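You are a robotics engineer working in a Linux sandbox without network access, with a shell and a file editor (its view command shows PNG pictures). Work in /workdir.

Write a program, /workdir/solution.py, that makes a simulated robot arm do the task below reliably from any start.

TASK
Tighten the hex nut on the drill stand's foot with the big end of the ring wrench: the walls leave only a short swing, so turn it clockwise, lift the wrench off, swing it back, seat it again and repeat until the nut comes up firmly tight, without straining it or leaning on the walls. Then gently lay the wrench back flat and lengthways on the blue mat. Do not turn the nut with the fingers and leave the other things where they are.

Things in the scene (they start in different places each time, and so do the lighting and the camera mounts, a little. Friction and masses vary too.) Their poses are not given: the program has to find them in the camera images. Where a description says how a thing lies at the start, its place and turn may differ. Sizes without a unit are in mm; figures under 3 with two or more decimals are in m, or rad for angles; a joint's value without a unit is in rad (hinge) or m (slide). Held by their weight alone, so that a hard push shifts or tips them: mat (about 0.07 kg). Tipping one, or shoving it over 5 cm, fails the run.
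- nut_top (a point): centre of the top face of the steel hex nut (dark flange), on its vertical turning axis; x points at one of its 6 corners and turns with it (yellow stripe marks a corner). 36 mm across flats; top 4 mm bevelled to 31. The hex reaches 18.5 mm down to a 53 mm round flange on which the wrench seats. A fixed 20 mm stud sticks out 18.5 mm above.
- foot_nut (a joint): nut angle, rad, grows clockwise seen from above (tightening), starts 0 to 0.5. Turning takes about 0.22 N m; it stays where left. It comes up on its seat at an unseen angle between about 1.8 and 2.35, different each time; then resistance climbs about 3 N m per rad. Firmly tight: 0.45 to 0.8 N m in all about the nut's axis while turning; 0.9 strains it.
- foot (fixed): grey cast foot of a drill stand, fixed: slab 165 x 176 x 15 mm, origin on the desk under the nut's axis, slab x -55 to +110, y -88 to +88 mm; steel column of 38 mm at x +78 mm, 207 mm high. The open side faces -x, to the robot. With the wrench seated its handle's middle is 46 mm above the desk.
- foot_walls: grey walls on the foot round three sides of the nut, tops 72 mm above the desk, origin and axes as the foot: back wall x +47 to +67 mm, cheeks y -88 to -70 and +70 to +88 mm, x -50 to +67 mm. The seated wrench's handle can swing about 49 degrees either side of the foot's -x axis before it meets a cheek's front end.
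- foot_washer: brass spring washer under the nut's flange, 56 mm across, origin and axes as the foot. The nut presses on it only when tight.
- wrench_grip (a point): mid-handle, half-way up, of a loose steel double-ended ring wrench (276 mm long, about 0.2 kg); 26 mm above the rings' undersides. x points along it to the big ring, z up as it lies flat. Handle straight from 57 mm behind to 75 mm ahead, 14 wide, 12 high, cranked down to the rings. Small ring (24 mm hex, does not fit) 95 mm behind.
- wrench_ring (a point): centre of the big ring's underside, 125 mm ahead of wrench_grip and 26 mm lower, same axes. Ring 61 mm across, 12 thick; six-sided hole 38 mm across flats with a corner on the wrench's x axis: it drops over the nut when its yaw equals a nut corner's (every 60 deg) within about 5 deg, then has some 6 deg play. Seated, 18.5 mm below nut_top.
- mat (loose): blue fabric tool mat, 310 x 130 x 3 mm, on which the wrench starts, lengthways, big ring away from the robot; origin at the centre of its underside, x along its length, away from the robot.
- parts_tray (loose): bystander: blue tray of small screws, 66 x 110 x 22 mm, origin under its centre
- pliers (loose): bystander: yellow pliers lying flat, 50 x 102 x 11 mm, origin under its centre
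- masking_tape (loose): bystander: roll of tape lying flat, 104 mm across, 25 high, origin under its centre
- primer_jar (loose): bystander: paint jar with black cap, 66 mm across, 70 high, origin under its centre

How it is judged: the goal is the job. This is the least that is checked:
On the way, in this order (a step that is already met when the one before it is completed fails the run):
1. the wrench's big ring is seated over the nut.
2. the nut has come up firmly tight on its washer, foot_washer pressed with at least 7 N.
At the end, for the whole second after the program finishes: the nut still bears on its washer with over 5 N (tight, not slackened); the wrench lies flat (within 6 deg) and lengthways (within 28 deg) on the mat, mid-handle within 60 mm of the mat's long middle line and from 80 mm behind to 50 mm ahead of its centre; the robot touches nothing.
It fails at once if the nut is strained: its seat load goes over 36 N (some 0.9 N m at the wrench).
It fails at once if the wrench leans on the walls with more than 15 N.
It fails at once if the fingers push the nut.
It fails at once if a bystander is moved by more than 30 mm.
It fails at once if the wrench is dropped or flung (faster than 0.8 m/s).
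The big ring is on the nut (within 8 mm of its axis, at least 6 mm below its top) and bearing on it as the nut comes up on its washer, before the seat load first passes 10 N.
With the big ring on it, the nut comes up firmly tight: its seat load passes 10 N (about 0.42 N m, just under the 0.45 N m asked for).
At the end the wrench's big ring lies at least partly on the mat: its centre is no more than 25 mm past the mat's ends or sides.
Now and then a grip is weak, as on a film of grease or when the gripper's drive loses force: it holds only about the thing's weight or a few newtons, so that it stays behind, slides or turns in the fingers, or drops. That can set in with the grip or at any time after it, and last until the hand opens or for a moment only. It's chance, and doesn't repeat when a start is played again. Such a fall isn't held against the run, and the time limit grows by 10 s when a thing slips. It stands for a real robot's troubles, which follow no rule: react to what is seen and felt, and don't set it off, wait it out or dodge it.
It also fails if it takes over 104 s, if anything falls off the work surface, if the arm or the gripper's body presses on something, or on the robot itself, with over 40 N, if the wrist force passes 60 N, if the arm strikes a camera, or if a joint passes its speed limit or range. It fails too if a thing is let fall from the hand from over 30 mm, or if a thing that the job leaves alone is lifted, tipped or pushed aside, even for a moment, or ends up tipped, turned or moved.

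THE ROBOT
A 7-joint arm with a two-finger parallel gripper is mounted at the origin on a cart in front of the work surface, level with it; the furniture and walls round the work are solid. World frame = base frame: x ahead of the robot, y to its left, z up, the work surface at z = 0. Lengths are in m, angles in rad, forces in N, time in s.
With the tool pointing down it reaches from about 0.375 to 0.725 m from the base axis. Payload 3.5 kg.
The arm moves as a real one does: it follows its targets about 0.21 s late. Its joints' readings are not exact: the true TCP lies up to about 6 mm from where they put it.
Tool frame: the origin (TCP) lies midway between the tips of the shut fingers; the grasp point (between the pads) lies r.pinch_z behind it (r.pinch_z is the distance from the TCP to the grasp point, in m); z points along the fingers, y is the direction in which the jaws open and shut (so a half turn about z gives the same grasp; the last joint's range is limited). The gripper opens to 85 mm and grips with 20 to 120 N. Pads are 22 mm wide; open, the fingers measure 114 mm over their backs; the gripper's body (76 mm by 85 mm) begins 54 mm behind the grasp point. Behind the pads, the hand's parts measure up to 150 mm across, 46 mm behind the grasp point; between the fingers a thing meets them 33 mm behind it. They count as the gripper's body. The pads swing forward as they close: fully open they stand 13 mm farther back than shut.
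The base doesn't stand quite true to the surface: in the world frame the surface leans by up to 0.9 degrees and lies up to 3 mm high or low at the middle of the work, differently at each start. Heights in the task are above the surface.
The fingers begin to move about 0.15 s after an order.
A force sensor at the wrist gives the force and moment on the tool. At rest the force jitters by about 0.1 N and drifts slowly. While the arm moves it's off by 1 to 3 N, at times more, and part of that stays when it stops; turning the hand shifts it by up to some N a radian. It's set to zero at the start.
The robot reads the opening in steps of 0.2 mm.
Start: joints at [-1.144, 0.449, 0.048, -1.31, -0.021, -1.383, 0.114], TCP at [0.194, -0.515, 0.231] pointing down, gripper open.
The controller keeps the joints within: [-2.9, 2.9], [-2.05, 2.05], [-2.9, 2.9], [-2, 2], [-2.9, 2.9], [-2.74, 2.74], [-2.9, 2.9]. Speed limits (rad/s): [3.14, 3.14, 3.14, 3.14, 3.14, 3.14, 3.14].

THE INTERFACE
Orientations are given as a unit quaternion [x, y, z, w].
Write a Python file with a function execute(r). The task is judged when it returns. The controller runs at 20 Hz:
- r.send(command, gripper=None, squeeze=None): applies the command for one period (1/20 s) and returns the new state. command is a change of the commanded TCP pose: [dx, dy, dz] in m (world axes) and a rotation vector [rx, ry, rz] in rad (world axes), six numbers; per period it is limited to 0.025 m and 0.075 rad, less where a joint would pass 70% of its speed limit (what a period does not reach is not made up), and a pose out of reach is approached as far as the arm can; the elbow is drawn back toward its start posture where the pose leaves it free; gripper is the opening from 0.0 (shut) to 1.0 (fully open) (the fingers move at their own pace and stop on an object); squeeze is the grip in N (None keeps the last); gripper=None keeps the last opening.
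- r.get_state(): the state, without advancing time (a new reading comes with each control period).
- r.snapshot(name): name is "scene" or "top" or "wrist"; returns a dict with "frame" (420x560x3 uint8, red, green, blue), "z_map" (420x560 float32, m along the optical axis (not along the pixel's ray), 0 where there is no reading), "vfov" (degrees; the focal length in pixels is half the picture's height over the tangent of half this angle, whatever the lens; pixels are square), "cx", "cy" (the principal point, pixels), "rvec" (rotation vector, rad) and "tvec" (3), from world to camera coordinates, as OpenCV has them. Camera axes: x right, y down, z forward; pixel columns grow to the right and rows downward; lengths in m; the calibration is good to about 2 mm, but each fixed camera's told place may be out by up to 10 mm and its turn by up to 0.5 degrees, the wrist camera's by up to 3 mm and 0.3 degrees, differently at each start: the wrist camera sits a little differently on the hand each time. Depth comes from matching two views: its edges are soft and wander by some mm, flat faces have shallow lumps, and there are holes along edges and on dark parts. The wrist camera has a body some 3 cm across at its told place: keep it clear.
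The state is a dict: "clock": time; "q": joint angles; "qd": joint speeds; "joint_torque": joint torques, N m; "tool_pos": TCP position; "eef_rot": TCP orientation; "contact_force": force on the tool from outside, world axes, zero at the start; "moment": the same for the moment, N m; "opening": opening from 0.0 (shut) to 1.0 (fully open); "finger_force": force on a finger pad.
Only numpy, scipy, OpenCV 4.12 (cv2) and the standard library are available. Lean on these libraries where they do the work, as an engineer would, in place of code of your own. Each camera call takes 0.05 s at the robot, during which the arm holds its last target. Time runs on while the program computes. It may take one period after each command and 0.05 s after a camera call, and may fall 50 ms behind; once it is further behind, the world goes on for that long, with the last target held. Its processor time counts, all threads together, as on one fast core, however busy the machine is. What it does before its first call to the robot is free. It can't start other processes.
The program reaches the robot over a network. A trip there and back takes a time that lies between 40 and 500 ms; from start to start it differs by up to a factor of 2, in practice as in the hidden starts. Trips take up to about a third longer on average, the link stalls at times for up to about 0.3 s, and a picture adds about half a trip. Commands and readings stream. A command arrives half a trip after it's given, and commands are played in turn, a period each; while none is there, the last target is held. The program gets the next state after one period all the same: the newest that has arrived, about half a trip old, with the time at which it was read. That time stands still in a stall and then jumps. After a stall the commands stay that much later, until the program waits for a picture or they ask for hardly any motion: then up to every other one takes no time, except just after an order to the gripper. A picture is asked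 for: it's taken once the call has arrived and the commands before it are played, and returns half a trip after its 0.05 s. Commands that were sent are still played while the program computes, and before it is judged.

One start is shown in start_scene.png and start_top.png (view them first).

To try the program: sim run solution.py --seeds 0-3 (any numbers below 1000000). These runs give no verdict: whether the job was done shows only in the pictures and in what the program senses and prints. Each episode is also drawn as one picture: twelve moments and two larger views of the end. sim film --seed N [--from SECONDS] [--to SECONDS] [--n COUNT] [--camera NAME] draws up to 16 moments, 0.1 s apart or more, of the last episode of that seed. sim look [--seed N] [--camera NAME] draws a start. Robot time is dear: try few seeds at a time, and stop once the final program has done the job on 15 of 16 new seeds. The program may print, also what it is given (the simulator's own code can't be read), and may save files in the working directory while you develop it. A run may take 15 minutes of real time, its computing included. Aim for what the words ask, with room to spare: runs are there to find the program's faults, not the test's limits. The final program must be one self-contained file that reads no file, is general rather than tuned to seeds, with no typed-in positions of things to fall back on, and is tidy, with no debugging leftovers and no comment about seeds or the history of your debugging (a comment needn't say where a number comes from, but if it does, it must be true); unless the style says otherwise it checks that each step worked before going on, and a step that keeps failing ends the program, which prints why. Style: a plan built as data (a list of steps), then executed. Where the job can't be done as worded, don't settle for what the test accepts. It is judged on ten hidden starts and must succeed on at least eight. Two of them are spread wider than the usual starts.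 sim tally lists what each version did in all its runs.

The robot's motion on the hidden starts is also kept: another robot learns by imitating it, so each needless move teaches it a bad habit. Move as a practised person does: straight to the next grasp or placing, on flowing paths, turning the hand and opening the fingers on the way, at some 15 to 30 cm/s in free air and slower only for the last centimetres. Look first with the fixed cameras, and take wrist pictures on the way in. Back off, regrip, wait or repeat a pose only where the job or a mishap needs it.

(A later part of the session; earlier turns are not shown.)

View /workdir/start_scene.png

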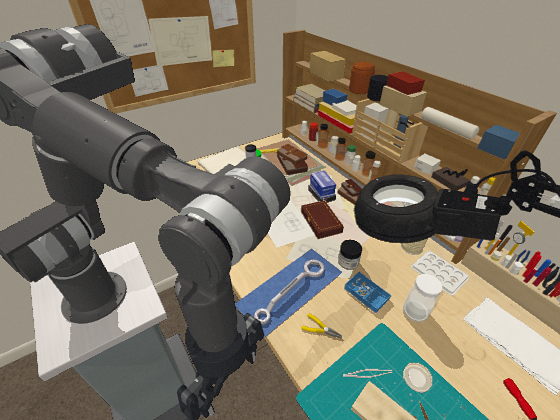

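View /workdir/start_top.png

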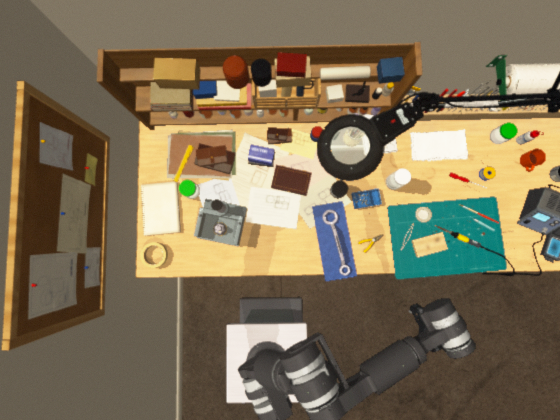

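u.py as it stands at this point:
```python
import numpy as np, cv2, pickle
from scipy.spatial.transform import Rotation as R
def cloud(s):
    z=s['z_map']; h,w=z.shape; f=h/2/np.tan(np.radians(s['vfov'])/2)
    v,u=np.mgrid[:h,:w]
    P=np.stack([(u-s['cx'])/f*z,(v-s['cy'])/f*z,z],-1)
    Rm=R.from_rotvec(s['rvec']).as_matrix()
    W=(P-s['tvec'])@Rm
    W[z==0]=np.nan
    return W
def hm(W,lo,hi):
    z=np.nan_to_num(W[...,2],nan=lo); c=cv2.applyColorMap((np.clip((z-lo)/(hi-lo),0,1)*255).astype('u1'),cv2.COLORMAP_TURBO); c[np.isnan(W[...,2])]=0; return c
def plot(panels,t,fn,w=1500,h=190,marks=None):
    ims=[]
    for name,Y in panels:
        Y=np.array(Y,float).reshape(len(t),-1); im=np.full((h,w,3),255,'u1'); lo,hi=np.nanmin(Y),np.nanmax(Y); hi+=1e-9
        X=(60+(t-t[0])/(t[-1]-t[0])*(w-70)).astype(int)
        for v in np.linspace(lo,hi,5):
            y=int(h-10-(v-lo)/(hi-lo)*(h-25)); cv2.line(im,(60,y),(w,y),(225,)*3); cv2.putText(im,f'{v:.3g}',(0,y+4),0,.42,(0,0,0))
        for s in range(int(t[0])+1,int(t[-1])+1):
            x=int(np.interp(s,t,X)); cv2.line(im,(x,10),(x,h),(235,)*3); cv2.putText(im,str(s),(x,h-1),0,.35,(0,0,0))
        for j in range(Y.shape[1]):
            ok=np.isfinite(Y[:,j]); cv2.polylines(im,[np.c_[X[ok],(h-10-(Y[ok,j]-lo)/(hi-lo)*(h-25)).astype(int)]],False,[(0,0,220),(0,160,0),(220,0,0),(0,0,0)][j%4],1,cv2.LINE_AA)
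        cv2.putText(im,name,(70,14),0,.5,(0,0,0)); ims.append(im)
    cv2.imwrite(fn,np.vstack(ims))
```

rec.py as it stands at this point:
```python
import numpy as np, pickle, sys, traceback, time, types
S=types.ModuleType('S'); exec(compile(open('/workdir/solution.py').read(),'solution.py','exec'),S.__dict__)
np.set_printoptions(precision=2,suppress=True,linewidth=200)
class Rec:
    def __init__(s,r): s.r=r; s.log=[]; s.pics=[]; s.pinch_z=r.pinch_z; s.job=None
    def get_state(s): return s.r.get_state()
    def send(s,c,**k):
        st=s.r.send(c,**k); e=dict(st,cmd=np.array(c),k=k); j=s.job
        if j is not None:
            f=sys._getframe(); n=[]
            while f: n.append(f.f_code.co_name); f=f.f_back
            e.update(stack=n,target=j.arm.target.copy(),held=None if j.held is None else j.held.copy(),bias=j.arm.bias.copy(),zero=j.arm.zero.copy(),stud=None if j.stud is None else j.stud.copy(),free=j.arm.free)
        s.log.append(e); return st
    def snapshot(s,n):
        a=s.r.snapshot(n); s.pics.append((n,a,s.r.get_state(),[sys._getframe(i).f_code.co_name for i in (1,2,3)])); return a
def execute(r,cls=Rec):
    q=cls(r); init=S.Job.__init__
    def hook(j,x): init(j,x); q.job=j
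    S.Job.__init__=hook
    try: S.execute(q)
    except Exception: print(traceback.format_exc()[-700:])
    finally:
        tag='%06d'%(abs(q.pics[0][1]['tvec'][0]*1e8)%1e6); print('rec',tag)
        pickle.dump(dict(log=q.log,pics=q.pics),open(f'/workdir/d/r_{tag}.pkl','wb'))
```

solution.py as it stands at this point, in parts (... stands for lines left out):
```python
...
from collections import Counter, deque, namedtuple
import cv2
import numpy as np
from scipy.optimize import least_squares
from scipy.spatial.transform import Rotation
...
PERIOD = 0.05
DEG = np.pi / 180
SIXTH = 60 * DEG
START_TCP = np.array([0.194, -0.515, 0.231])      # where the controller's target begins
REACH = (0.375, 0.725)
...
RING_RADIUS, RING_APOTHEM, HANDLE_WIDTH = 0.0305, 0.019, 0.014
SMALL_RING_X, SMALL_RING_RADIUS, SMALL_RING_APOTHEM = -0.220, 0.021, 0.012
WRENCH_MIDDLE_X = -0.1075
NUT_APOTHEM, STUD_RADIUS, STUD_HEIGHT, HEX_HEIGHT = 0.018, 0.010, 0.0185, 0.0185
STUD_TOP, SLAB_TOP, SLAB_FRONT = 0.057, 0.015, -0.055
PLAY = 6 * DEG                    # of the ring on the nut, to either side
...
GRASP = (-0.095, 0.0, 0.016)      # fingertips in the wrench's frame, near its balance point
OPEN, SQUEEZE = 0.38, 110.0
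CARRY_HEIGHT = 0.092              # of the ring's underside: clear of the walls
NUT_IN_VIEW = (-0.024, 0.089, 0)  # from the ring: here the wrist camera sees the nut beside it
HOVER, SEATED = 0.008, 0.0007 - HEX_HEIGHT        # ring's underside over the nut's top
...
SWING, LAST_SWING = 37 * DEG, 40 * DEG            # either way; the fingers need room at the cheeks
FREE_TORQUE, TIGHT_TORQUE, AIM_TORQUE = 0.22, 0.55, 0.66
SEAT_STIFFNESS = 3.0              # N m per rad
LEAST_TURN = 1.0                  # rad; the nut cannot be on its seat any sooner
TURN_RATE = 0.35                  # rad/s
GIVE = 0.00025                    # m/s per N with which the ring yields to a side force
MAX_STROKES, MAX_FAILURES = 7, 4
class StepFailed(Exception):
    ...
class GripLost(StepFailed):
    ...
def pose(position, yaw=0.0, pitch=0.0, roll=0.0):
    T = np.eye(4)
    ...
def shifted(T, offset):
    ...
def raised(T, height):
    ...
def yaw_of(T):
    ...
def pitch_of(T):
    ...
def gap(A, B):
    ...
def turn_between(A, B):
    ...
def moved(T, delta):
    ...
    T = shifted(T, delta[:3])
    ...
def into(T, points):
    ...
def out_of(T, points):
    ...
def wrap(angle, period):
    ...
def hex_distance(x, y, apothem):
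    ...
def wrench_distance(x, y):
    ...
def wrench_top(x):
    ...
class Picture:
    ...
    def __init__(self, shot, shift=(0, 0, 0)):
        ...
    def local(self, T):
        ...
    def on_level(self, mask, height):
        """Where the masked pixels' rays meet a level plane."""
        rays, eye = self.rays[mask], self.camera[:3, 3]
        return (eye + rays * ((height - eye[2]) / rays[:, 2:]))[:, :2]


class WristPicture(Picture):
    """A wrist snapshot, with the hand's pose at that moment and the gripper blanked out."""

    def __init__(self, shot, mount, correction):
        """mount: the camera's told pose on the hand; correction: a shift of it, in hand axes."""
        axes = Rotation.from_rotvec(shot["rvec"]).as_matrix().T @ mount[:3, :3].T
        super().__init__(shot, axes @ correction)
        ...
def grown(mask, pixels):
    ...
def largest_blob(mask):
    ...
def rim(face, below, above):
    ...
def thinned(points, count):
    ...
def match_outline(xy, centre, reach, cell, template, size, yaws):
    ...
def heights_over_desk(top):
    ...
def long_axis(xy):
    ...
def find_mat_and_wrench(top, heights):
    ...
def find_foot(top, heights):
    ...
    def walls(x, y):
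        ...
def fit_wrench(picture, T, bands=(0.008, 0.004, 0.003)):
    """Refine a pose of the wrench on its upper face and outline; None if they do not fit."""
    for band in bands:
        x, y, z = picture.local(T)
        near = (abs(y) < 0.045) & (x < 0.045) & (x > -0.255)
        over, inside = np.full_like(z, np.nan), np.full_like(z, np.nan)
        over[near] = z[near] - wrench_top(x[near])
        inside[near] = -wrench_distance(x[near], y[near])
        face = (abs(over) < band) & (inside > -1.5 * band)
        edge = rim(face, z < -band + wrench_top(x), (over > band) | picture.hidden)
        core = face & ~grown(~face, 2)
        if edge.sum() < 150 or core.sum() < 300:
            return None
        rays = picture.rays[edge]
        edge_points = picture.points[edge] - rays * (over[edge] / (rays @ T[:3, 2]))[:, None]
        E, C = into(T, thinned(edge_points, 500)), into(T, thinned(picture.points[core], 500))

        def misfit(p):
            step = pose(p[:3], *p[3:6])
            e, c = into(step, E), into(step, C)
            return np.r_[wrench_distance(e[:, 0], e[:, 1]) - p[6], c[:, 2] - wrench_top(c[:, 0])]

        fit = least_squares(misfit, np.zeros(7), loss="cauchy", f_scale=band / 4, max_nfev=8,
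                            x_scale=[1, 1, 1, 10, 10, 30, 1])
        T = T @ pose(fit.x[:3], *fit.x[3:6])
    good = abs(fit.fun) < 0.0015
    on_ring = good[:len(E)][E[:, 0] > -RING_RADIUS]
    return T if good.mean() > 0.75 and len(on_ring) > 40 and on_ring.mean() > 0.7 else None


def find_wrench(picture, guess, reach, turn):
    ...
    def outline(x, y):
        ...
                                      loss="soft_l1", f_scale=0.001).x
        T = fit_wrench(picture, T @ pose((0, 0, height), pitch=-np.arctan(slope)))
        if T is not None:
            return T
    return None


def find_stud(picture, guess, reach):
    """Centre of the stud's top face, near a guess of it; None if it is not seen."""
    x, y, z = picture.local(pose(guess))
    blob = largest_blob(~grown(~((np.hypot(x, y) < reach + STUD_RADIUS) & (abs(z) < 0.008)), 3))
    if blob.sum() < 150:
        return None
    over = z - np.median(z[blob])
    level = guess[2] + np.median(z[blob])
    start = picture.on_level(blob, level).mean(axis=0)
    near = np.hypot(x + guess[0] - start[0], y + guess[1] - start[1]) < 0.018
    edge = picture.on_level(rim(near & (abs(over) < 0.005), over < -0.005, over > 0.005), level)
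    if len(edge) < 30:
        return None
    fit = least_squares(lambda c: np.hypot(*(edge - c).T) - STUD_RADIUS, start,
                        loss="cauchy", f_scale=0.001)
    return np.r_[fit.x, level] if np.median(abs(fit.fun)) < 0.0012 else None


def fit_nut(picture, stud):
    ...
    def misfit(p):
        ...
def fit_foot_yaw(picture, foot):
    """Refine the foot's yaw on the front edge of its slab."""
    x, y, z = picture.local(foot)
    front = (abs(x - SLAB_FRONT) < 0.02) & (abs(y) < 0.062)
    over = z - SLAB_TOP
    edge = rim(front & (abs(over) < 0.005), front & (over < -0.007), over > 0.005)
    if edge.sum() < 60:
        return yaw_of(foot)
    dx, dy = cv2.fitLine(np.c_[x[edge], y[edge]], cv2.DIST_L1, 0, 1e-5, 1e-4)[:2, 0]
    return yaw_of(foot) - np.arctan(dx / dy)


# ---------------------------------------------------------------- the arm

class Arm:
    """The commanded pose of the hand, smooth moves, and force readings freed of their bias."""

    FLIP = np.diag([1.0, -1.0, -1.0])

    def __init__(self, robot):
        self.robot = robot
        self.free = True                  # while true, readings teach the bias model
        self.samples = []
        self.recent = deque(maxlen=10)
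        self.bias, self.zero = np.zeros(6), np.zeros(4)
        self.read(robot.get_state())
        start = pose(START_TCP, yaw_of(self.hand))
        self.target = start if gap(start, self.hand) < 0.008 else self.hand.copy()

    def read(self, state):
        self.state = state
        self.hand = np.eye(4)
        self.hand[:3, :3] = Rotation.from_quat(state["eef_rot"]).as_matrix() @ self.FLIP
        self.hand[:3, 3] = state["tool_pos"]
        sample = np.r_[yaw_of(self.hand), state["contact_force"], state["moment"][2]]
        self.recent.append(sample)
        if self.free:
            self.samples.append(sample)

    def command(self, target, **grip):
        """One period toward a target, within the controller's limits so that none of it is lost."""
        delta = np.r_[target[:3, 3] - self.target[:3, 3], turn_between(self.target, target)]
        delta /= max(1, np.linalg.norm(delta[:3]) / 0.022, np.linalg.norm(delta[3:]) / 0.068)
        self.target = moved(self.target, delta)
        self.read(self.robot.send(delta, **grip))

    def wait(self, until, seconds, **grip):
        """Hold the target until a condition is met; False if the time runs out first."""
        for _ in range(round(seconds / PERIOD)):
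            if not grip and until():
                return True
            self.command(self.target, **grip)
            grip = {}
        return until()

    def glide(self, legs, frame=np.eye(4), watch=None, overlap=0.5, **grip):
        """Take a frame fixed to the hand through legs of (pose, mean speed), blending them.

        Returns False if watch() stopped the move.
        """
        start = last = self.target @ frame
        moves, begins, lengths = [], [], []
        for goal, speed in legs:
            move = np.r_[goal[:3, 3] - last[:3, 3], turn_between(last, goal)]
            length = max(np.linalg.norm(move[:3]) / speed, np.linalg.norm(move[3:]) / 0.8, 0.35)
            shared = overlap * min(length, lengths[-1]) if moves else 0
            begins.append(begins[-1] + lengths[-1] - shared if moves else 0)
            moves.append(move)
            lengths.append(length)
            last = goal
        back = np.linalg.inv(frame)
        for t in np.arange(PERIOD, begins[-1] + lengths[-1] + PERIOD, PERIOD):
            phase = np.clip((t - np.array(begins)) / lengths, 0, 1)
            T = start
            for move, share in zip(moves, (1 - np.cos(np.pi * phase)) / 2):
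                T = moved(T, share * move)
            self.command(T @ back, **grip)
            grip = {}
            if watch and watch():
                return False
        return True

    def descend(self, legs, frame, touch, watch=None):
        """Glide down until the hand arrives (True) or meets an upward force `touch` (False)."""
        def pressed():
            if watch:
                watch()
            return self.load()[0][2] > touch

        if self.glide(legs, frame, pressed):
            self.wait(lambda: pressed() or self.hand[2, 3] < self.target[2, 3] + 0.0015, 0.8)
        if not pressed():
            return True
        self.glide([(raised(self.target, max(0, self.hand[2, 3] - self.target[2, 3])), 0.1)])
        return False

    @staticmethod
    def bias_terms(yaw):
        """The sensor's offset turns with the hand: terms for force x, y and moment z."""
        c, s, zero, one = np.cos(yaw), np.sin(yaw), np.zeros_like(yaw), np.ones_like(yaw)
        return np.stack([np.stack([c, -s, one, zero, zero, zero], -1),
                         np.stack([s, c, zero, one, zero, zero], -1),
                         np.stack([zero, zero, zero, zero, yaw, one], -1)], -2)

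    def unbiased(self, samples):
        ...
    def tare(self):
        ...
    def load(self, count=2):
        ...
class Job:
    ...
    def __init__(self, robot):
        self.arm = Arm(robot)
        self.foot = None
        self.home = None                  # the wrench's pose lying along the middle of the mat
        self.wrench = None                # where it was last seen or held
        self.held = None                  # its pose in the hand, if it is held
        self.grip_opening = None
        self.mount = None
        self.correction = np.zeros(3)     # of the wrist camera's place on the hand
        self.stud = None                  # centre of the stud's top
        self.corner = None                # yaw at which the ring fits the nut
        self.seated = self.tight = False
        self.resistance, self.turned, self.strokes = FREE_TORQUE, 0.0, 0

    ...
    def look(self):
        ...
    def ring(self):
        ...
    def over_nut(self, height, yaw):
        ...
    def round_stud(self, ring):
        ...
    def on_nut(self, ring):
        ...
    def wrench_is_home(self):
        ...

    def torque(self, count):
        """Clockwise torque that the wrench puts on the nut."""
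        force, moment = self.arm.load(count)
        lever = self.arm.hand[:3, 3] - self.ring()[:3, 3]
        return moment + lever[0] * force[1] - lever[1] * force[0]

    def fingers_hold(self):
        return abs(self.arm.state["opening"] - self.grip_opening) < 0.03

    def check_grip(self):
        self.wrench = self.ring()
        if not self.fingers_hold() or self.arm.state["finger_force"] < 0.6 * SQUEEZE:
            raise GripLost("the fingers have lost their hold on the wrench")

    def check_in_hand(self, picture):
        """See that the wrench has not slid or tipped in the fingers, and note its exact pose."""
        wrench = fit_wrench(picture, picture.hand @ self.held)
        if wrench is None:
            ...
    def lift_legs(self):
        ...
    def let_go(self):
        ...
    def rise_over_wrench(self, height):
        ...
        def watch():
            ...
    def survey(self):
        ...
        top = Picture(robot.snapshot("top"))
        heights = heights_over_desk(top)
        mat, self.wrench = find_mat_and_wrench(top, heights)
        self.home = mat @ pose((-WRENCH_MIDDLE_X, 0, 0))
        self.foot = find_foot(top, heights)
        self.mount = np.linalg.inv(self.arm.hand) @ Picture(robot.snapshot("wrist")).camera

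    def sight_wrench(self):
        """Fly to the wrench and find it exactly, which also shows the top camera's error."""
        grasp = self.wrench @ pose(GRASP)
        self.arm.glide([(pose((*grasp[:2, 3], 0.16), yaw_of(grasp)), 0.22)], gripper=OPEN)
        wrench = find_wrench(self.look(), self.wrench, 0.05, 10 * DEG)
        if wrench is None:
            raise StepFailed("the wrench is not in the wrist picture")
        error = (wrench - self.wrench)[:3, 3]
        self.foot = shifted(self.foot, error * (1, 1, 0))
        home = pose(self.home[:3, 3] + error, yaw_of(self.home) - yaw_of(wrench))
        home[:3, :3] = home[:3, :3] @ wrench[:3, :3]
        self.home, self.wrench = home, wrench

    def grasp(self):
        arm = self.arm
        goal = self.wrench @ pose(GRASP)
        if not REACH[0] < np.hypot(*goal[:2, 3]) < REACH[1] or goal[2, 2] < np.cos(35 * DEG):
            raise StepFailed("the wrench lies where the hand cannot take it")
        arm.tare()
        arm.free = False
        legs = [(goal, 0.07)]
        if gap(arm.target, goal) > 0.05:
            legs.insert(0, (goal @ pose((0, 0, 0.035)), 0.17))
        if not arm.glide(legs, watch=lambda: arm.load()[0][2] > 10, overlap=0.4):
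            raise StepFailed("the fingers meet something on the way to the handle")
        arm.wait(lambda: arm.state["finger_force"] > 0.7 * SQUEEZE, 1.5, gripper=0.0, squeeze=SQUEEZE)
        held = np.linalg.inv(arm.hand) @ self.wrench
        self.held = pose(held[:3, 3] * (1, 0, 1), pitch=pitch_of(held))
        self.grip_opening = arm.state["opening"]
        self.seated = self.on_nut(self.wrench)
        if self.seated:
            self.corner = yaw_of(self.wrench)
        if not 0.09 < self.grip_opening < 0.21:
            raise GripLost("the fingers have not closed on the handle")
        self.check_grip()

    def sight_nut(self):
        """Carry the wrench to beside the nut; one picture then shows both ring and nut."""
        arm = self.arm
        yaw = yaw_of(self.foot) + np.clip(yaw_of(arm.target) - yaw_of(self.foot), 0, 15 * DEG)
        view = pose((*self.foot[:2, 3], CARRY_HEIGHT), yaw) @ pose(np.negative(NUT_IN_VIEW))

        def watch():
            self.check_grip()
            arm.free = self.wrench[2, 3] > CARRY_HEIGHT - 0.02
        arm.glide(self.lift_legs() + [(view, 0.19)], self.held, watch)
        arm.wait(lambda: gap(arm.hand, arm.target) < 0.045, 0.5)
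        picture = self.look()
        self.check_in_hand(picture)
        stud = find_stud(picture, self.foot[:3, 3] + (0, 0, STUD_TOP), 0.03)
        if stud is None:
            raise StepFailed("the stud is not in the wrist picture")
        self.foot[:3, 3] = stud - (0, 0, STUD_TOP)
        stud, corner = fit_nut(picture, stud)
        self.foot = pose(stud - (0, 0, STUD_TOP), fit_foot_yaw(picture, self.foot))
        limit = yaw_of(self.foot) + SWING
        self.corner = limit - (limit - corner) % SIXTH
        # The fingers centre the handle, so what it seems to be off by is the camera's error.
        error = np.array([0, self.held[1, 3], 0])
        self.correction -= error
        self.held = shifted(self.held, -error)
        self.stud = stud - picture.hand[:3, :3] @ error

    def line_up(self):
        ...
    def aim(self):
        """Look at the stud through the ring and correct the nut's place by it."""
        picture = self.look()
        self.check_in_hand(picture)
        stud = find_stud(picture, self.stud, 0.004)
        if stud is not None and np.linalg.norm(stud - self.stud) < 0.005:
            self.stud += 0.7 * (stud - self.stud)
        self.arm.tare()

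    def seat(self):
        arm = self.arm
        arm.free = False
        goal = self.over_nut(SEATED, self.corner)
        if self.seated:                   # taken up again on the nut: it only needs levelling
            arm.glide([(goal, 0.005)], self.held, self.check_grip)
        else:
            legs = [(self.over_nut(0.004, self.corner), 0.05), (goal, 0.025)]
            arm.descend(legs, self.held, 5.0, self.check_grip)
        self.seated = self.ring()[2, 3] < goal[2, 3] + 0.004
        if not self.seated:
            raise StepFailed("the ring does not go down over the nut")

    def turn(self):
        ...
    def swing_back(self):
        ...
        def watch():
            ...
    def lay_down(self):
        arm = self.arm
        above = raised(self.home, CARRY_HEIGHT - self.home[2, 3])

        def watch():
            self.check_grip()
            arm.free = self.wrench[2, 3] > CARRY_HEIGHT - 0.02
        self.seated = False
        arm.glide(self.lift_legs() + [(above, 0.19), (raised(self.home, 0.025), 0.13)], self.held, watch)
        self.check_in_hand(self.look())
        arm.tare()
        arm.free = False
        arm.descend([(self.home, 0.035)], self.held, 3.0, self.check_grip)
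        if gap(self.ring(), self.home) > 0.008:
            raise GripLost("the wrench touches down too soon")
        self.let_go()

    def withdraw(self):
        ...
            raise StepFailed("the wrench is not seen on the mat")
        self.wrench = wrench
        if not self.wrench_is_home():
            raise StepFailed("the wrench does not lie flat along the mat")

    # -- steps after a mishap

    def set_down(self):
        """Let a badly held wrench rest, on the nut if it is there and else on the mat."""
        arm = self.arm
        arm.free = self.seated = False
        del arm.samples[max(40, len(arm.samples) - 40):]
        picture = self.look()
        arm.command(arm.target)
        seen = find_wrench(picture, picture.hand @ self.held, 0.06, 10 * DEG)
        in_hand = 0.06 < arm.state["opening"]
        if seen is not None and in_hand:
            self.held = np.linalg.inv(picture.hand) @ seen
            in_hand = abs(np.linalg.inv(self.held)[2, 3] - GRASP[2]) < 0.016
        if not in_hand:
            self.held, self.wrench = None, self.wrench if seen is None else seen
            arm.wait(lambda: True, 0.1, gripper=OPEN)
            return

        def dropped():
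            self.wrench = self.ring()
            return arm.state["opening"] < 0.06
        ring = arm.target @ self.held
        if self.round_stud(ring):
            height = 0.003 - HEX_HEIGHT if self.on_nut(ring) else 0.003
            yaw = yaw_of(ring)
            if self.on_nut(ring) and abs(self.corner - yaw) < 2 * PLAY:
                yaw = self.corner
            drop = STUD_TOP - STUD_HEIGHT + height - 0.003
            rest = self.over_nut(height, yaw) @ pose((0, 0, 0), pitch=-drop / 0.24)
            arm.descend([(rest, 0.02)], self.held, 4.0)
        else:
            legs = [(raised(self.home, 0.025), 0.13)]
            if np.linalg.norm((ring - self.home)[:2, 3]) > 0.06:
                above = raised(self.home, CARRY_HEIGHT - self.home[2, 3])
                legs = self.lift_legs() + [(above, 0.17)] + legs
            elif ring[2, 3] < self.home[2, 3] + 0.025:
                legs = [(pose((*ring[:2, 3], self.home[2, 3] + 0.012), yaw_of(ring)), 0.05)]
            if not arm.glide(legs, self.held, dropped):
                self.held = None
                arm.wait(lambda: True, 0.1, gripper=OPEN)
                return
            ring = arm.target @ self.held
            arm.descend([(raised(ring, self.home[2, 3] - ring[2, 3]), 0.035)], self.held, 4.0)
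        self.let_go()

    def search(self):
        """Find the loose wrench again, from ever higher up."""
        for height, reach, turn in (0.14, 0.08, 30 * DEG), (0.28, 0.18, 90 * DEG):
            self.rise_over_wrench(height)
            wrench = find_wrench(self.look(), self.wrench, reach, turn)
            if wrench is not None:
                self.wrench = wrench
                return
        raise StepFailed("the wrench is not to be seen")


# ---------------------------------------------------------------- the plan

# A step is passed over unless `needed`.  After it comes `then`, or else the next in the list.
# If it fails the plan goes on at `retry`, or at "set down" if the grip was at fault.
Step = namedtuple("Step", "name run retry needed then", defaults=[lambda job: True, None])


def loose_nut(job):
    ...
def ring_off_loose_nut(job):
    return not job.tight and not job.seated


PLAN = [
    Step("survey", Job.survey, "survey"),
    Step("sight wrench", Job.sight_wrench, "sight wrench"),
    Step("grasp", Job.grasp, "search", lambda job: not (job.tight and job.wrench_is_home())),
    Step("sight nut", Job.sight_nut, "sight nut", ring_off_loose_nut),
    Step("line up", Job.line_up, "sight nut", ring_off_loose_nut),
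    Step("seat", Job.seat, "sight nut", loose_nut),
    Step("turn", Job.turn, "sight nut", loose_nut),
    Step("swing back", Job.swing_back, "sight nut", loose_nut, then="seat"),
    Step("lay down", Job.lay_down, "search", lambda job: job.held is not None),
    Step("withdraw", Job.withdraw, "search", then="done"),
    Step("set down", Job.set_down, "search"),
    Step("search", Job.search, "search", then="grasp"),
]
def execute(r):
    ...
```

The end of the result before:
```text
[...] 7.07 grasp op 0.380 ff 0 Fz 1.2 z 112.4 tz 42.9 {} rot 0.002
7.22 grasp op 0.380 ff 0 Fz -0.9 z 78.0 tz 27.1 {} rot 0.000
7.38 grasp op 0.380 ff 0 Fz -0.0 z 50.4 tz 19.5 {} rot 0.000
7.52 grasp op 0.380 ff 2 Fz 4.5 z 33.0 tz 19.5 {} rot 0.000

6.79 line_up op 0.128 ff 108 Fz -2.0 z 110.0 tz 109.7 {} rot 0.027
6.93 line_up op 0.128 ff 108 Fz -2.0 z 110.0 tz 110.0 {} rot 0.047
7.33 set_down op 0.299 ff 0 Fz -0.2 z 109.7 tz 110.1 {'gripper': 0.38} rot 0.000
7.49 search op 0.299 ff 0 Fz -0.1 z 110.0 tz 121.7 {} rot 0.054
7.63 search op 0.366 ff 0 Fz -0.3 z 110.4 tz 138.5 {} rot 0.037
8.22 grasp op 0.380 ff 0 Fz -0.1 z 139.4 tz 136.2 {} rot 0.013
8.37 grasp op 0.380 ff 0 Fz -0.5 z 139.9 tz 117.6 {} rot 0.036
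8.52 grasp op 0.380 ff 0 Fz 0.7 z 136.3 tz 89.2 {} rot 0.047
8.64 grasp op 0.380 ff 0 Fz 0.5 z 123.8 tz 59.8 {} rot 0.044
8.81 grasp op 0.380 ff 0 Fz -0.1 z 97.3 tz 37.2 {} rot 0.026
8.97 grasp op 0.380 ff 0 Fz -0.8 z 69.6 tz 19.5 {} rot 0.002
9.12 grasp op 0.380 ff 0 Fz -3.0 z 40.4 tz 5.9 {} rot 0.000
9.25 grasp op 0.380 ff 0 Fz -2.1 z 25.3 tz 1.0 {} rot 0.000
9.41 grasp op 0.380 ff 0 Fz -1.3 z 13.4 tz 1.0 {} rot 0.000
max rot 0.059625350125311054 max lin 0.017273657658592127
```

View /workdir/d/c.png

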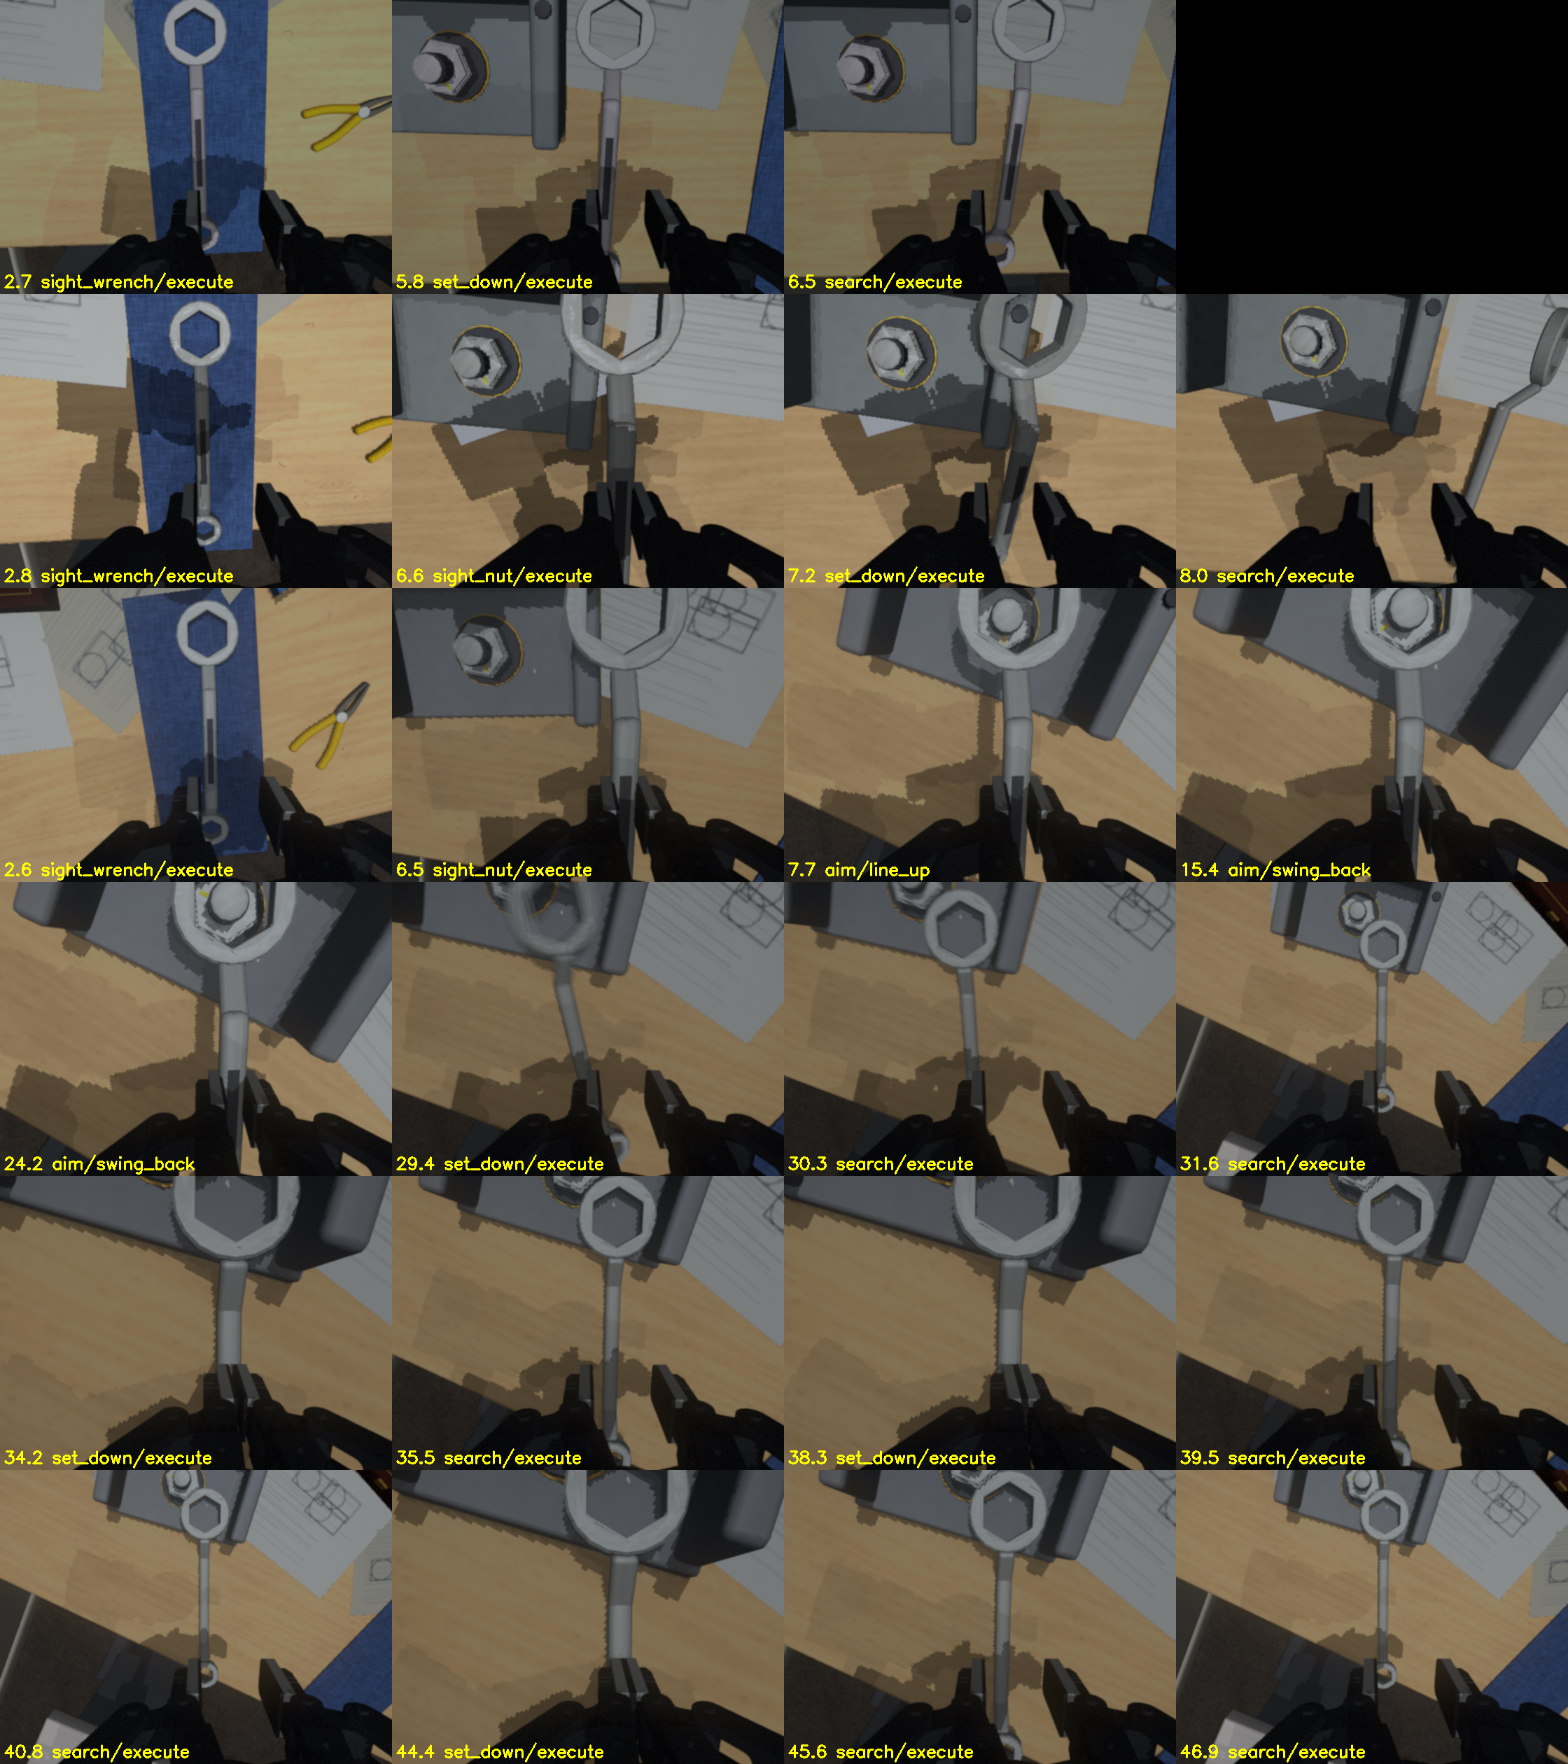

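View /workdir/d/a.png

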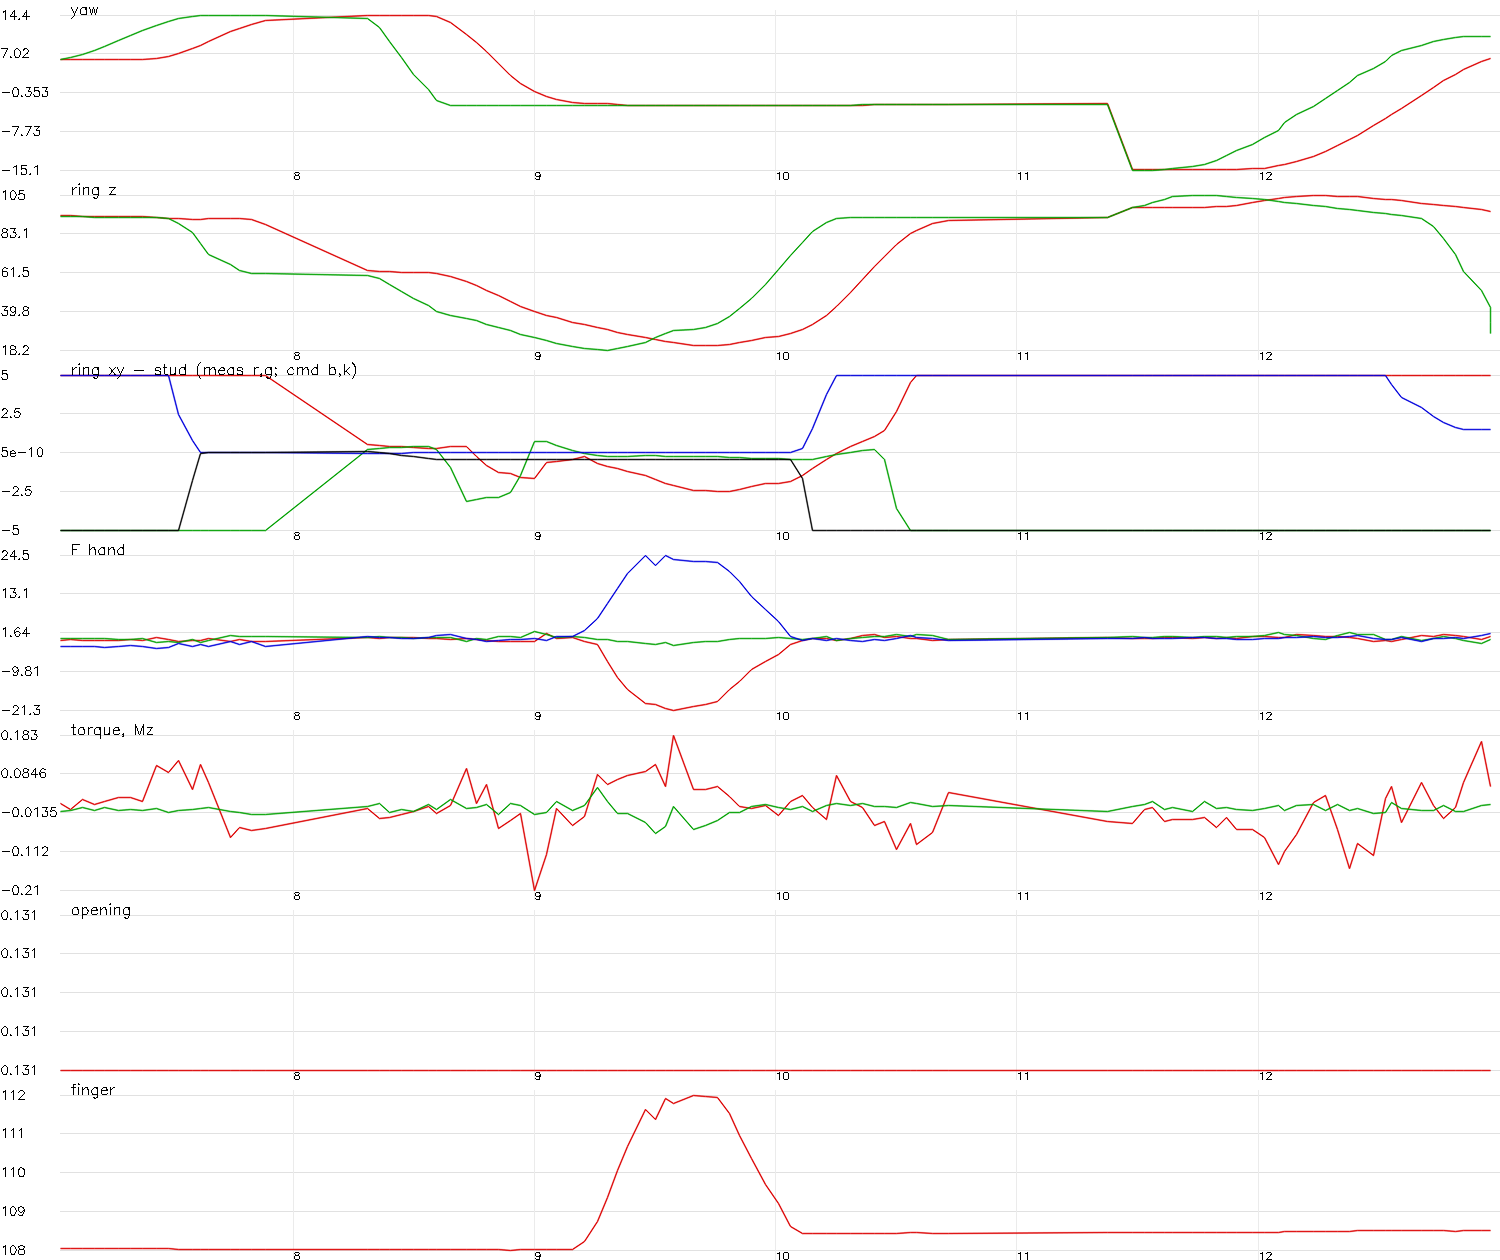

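```bash
cd /workdir; python3 - <<'E'
s=open('solution.py').read()
def rp(a,b):
    global s
    assert s.count(a)==1,a
    s=s.replace(a,b)
def between(a,b,new):
    global s
    i=s.index(a); j=s.index(b,i); s=s[:i]+new+s[j:]
rp('''        return (eye + rays * ((height - eye[2]) / rays[:, 2:]))[:, :2]
''','''        return (eye + rays * ((height - eye[2]) / rays[:, 2:]))[:, :2]

    def sees_through(self, points):
        """The share of the points in view behind which the camera sees something farther."""
        local = into(self.camera, points)
        u, v = np.rint(local[:, :2] / local[:, 2:] * self.focal + self.centre).astype(int).T
        shown = (u >= 0) & (u < self.depth.shape[1]) & (v >= 0) & (v < self.depth.shape[0])
        beyond = self.depth[v[shown], u[shown]] - local[shown, 2]
        return np.sum(beyond > 0.004) / max(1, np.sum(beyond > -0.004))
''')
rp('''    return T if good.mean() > 0.75 and len(on_ring) > 40 and on_ring.mean() > 0.7 else None
''','''    x, y = np.mgrid[-0.24:0.03:0.003, -0.03:0.03:0.003].reshape(2, -1)
    upper_face = np.c_[x, y, wrench_top(x)][wrench_distance(x, y) < -0.0025]
    fits = (good.mean() > 0.75 and len(on_ring) > 40 and on_ring.mean() > 0.7
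            and picture.sees_through(out_of(T, upper_face)) < 0.08)
    return T if fits else None
''')
rp('''def find_stud(''','''def find_slipped_wrench(picture, held):
    """The pose in the hand of a wrench that may have slid or tipped between the pads."""
    for slide in 0, -0.009, 0.009:
        for tip in 0, 5, -5, 10, -10, 16, -16, 23, -23:
            wrench = fit_wrench(picture, picture.hand @ pose((slide, 0, 0), pitch=tip * DEG) @ held)
            if wrench is not None:
                return np.linalg.inv(picture.hand) @ wrench
    return held


def clear_grasp(picture, wrench):
    """The grasp nearest the balance point, in the wrench's frame, where the open hand has room."""
    for back in 0, 0.008, 0.03, 0.05, 0.07:
        grasp = pose(np.subtract(GRASP, (back, 0, 0)))
        x, y, z = picture.local(wrench @ grasp)
        x, y = abs(x), abs(y)
        fingers = (x < 0.014) & (y > 0.013) & (y < 0.032) & (z > -0.002)
        links = (x < 0.018) & (y < 0.066) & (z > 0.036)
        body = (x < 0.048) & (y < 0.078) & (z > 0.062)
        if np.sum(~grown(~(fingers | links | body), 1)) < 20:
            return grasp
    raise StepFailed("there is no room for the fingers at the handle")


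def find_stud(''')
between('    def descend(','    @staticmethod','''    def descend(self, legs, frame, touch, watch=None):
        """Glide down until the hand arrives or meets the upward force `touch`.

        Returns the frame's height at that moment.
        """
        def pressed():
            if watch:
                watch()
            return self.load()[0][2] > touch

        if self.glide(legs, frame, pressed):
            self.wait(lambda: pressed() or self.hand[2, 3] < self.target[2, 3] + 0.0015, 0.8)
        height = (self.hand @ frame)[2, 3]
        if pressed():
            self.glide([(raised(self.target, max(0, self.hand[2, 3] - self.target[2, 3])), 0.1)])
        return height

''')
rp('''            arm.descend(legs, self.held, 5.0, self.check_grip)
        self.seated = self.ring()[2, 3] < goal[2, 3] + 0.004
        if not self.seated:
            raise StepFailed("the ring does not go down over the nut")
''','''            if arm.descend(legs, self.held, 5.0, self.check_grip) > goal[2, 3] + 0.004:
                raise StepFailed("the ring does not go down over the nut")
        self.seated = True
''')
rp('''        arm.descend([(self.home, 0.035)], self.held, 3.0, self.check_grip)
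        if gap(self.ring(), self.home) > 0.008:
''','''        if arm.descend([(self.home, 0.035)], self.held, 3.0, self.check_grip) > self.home[2, 3] + 0.006:
''')
rp('''        wrench = find_wrench(self.look(), self.wrench, 0.05, 10 * DEG)
        if wrench is None:
            raise StepFailed("the wrench is not in the wrist picture")
''','''        picture = self.look()
        wrench = find_wrench(picture, self.wrench, 0.05, 10 * DEG)
        if wrench is None:
            raise StepFailed("the wrench is not in the wrist picture")
''')
rp('''        self.home, self.wrench = home, wrench
''','''        self.home, self.wrench = home, wrench
        self.grasp_at = clear_grasp(picture, wrench)
''')
rp('''        goal = self.wrench @ pose(GRASP)
        if not REACH''','''        goal = self.wrench @ self.grasp_at
        if not REACH''')
rp('''        self.held = None                  # its pose in the hand, if it is held
''','''        self.grasp_at = None              # where to take it, in its own frame
        self.held = None                  # its pose in the hand, if it is held
''')
rp('''    def fingers_hold(self):
        return abs(self.arm.state["opening"] - self.grip_opening) < 0.03

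    def check_grip(self):
        self.wrench = self.ring()
        if not self.fingers_hold() or self.arm.state["finger_force"] < 0.6 * SQUEEZE:
''','''    def hand_is_empty(self):
        self.wrench = self.ring()
        return self.arm.state["opening"] < 0.06

    def check_grip(self):
        state = self.arm.state
        if (self.hand_is_empty() or abs(state["opening"] - self.grip_opening) > 0.03
                or state["finger_force"] < 0.6 * SQUEEZE):
''')
between('    def set_down(self):','# ---------------------------------------------------------------- the plan','''    def set_down(self):
        """Let a badly held wrench rest, on the nut if it is there and else on the mat."""
        arm = self.arm
        arm.free = False
        del arm.samples[max(40, len(arm.samples) - 40):]      # these may not have been in free air
        if not self.hand_is_empty():
            self.held = find_slipped_wrench(self.look(), self.held)
            arm.command(arm.target)
        ring = arm.target @ self.held
        if self.hand_is_empty():
            self.let_go()
        elif self.round_stud(ring):
            height, yaw = 0.003, yaw_of(ring)
            if self.on_nut(ring):
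                height -= HEX_HEIGHT
                yaw = self.corner if abs(self.corner - yaw) < 2 * PLAY else yaw
            tip = (STUD_TOP - STUD_HEIGHT + height - 0.003) / (SMALL_RING_X - SMALL_RING_RADIUS)
            rest = self.over_nut(height, yaw) @ pose((0, 0, 0), pitch=tip)
            arm.descend([(rest, 0.02)], self.held, 4.0)
            self.let_go()
        else:
            self.put_on_mat()

    def put_on_mat(self):
        """Lay the wrench on the mat, to take it up afresh from there."""
        arm = self.arm
        ring, spot = arm.target @ self.held, self.home
        legs = [(raised(spot, CARRY_HEIGHT - spot[2, 3]), 0.17), (raised(spot, 0.025), 0.13)]
        if np.linalg.norm((ring - spot)[:2, 3]) > 0.05:
            legs = self.lift_legs() + legs
        else:
            spot = spot if self.tight else shifted(spot, (ring - spot)[:3, 3] * (1, 1, 0))
            legs = [(raised(spot, np.clip(ring[2, 3] - spot[2, 3], 0.008, 0.025)), 0.1)]
        if arm.glide(legs, self.held, self.hand_is_empty):
            arm.descend([(spot, 0.025)], self.held, 4.0)
        self.let_go()

    def search(self):
        """Find the loose wrench again, from higher up if need be."""
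        for height, reach, turn in (0.14, 0.08, 30 * DEG), (0.28, 0.18, 90 * DEG):
            self.rise_over_wrench(height)
            picture = self.look()
            wrench = find_wrench(picture, self.wrench, reach, turn)
            if wrench is not None:
                self.wrench = wrench
                self.grasp_at = clear_grasp(picture, wrench)
                return
        raise StepFailed("the wrench is not seen lying right side up")


''')
rp('''    Step("sight nut", Job''','''    Step("take to mat", Job.put_on_mat, "search", held_off_balance, then="search"),
    Step("sight nut", Job''')
rp('''PLAN = [''','''def held_off_balance(job):
    return job.held is not None and job.grasp_at[0, 3] < GRASP[0] - 0.01


PLAN = [''')
open('solution.py','w').write(s)
E
cat > t8.py <<'E'
from u import *
import sys,time,glob
from solution import *
np.set_printoptions(precision=1,suppress=True,linewidth=220)
def show(T): return None if T is None else (T[:3,3]*1e3, np.degrees(R.from_matrix(T[:3,:3]).as_euler('ZYX')))
orig=Picture.sees_through; vals=[]
def st(s,p): v=orig(s,p); vals.append(round(float(v),3)); return v
Picture.sees_through=st
for tag in sys.argv[1:]:
    d=pickle.load(open(f'd/r_{tag}.pkl','rb')); s0=d['pics'][1]; H0=np.eye(4); H0[:3,:3]=R.from_quat(s0[2]['eef_rot']).as_matrix()@Arm.FLIP; H0[:3,3]=s0[2]['tool_pos']; mount=np.linalg.inv(H0)@Picture(s0[1]).camera
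    for n,a,s,w in d['pics'][2:]:
        p=WristPicture(a,mount,np.zeros(3)); t0=time.process_time(); vals.clear(); extra=''
        if w[1] in('search','sight_wrench','withdraw'):
            T=find_wrench(p,p.hand@pose((.095,0,0)),.08,30*DEG)
            if T is not None:
                try: extra=clear_grasp(p,T)[0,3]
                except StepFailed as e: extra=e
        else: T=find_slipped_wrench(p,pose((.095,0,-.016)))
        print(tag,'%.1f'%s['clock'],w[1],show(T),extra,vals,'%.2f'%(time.process_time()-t0))
E
python3 t8.py 726285 550502 755368 950629 955842 485493
```

```text
726285 2.7 sight_wrench (array([ 578.3, -222.4,    4.9]), array([0.3, 0.9, 0.4])) -0.095 [0.013] 0.08
726285 5.8 set_down (array([ 95.,   0., -16.]), array([0., 0., 0.]))  [] 0.10
726285 6.5 search (array([594. , -33.2,   1.9]), array([-6.8,  0.9, -0.1])) -0.125 [0.057] 0.09
550502 2.8 sight_wrench (array([ 573.5, -202. ,   -0.3]), array([-1.1, -0.1,  1. ])) -0.095 [0.041] 0.07
550502 6.6 sight_nut (array([ 94.9,   1.8, -17.7]), array([-0.4, -0.5, -0. ]))  [0.0] 0.03
550502 7.2 set_down (array([ 94.1,  -6.8, -26.7]), array([ -6.1, -19.2,  18.5]))  [0.758, 0.005] 0.32
550502 8.0 search None  [] 0.23
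755368 2.6 sight_wrench (array([ 599.6, -301.6,    1.5]), array([-14.4,   0.5,  -0.4])) -0.095 [0.048] 0.07
755368 6.5 sight_nut (array([ 94.7,   0.1, -17.4]), array([-0.1, -0.6,  0.5]))  [0.0] 0.04
755368 7.7 aim (array([ 94.7,  -0.1, -17.4]), array([-0.2, -0.5,  0.4]))  [0.0] 0.04
755368 15.4 aim (array([ 94.8,  -0.1, -17.3]), array([-0.2, -0.6,  0.3]))  [0.0] 0.04
755368 24.2 aim (array([ 94.7,  -0.2, -17.4]), array([-0.3, -0.5,  0.3]))  [0.0] 0.04
755368 29.4 set_down (array([ 95.,   0., -16.]), array([0., 0., 0.]))  [] 0.21
755368 30.3 search None  [] 0.18
755368 31.6 search None  [0.579, 0.528, 0.509, 0.503] 0.17
755368 34.2 set_down (array([ 95.,   0., -16.]), array([0., 0., 0.]))  [0.481, 0.481, 0.485, 0.844, 0.485, 0.477, 0.481] 0.82
755368 35.5 search None  [0.585, 0.548, 0.587] 0.20
755368 38.3 set_down (array([ 95.,   0., -16.]), array([0., 0., 0.]))  [0.448, 0.452, 0.463, 0.448, 0.448, 0.448, 0.452] 1.16
755368 39.5 search None  [] 0.34
755368 40.8 search None  [0.644] 0.16
755368 44.4 set_down (array([ 95.,   0., -16.]), array([0., 0., 0.]))  [0.452, 0.452, 0.449, 0.475, 0.452, 0.452, 0.452] 1.13
755368 45.6 search None  [] 0.31
755368 46.9 search None  [0.572] 0.18
950629 3.1 sight_wrench (array([ 613.7, -166.4,   -1.7]), array([14.1,  0.6,  0.8])) -0.095 [0.039] 0.07
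950629 6.9 sight_nut (array([ 93.5,   2.8, -17.3]), array([-0.2, -0.4,  0.3]))  [0.0] 0.04
950629 8.2 aim (array([ 93.4,   2.8, -17.3]), array([-0.2, -0.5,  0.2]))  [0.0] 0.03
950629 11.0 sight_nut (array([ 95.2,   3. , -11.8]), array([-0.3, -3.6,  0.5]))  [0.0] 0.03
950629 11.3 set_down (array([ 95.3,   2.9, -11.9]), array([-0.4, -3.4,  0.4]))  [0.0] 0.06
950629 15.8 search (array([ 605.8, -168.3,   -1.7]), array([23.2,  0.5,  0.8])) -0.095 [0.043] 0.15
950629 19.2 sight_nut (array([ 94. ,   2.7, -17.5]), array([-0.3, -0.4,  0.2]))  [0.0] 0.04
950629 20.5 aim (array([ 94. ,   2.7, -17.5]), array([-0.3, -0.4,  0.3]))  [0.0] 0.03
950629 28.6 aim (array([ 93.8,   2.9, -17.5]), array([-0.2, -0.4,  0.3]))  [0.0] 0.04
950629 38.1 lay_down (array([ 93.9,   3. , -17.6]), array([-0.1, -0.4,  0.3]))  [0.0] 0.04
950629 40.6 withdraw (array([ 605.6, -169.2,   -1.7]), array([10.5,  0.7,  0.8])) -0.095 [0.018] 0.07
955842 2.5 sight_wrench (array([ 586.9, -276.6,   -4.2]), array([ 6. , -0.1,  0.6])) -0.095 [0.007] 0.07
955842 6.1 sight_nut (array([ 94.9,   0.3, -15.9]), array([-0.2, -1. ,  0.1]))  [0.0] 0.03
955842 7.3 aim (array([ 94.9,   0.3, -15.9]), array([-0.2, -1. , -0. ]))  [0.0] 0.04
955842 14.8 aim (array([ 94.2,   0.9, -20.2]), array([0.1, 0.3, 0.4]))  [0.0] 0.03
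955842 15.0 set_down (array([ 94.1,   0.9, -20.3]), array([0. , 0.3, 0.5]))  [0.0] 0.04
955842 17.0 search (array([561.6,  66.5,  19.1]), array([17.7, -5.6, -0.6])) -0.095 [0.047] 0.10
955842 19.7 set_down (array([ 94.9,   1.1, -17.4]), array([ 0.2, -4.4,  0. ]))  [0.0] 0.08
955842 21.3 search (array([561.1,  66.2,  19.1]), array([15.9, -5.6, -0.6])) -0.095 [0.043] 0.09
955842 29.8 aim (array([ 93.4,   0.4, -19.5]), array([ 0.1,  1.3, -0.1]))  [0.0] 0.03
955842 32.7 sight_nut (array([ 93.5,   0.3, -19.5]), array([ 0. ,  1.1, -0. ]))  [0.0] 0.03
955842 33.9 aim (array([ 93.4,   0.4, -19.5]), array([-0.2,  1.2, -0.1]))  [0.0] 0.03
955842 36.6 sight_nut (array([ 93.4,   0.3, -19.5]), array([-0. ,  1.2,  0. ]))  [0.0] 0.03
955842 38.0 aim (array([ 93.5,   0.4, -19.5]), array([-0. ,  1.2, -0. ]))  [0.0] 0.03
955842 44.5 lay_down (array([ 93.4,   0.4, -19.6]), array([0.1, 1.2, 0. ]))  [0.0] 0.03
955842 47.3 withdraw (array([ 585.1, -272.1,   -4.4]), array([ 4.2, -0.1,  0.6])) -0.095 [0.046] 0.07
485493 2.8 sight_wrench (array([ 593.7, -259.7,    0.6]), array([-4.8,  0.5,  0.3])) -0.095 [0.026] 0.07
485493 7.0 sight_nut (array([ 95.3,   1.6, -17.5]), array([-0.2, -0.6, -0.3]))  [0.0] 0.04
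485493 8.2 aim (array([ 95.4,   1.6, -17.5]), array([-0.3, -0.6, -0.1]))  [0.0] 0.04
485493 16.3 set_down (array([ 89.5,   2.5, -30. ]), array([-16.5,  -8.9,   0.2]))  [0.475, 0.433, 0.0] 0.31
485493 17.4 search (array([573.1, 202. ,  33. ]), array([ 8.2, -8.3,  0.1])) -0.095 [0.0] 0.07
485493 20.2 sight_nut (array([ 94.4,   1.3, -18.5]), array([-0.4, -0.3, -0.3]))  [0.0] 0.06
485493 21.6 aim (array([ 94.3,   1.4, -18.5]), array([-0.2, -0.4, -0.5]))  [0.0] 0.06
485493 32.3 lay_down (array([ 94.4,   1.6, -18.6]), array([-0.2, -0.4, -0.4]))  [0.0] 0.06
485493 34.8 withdraw (array([ 602.8, -243.9,    0.3]), array([-0.3,  0.4, -0. ])) -0.095 [0.056] 0.07
```

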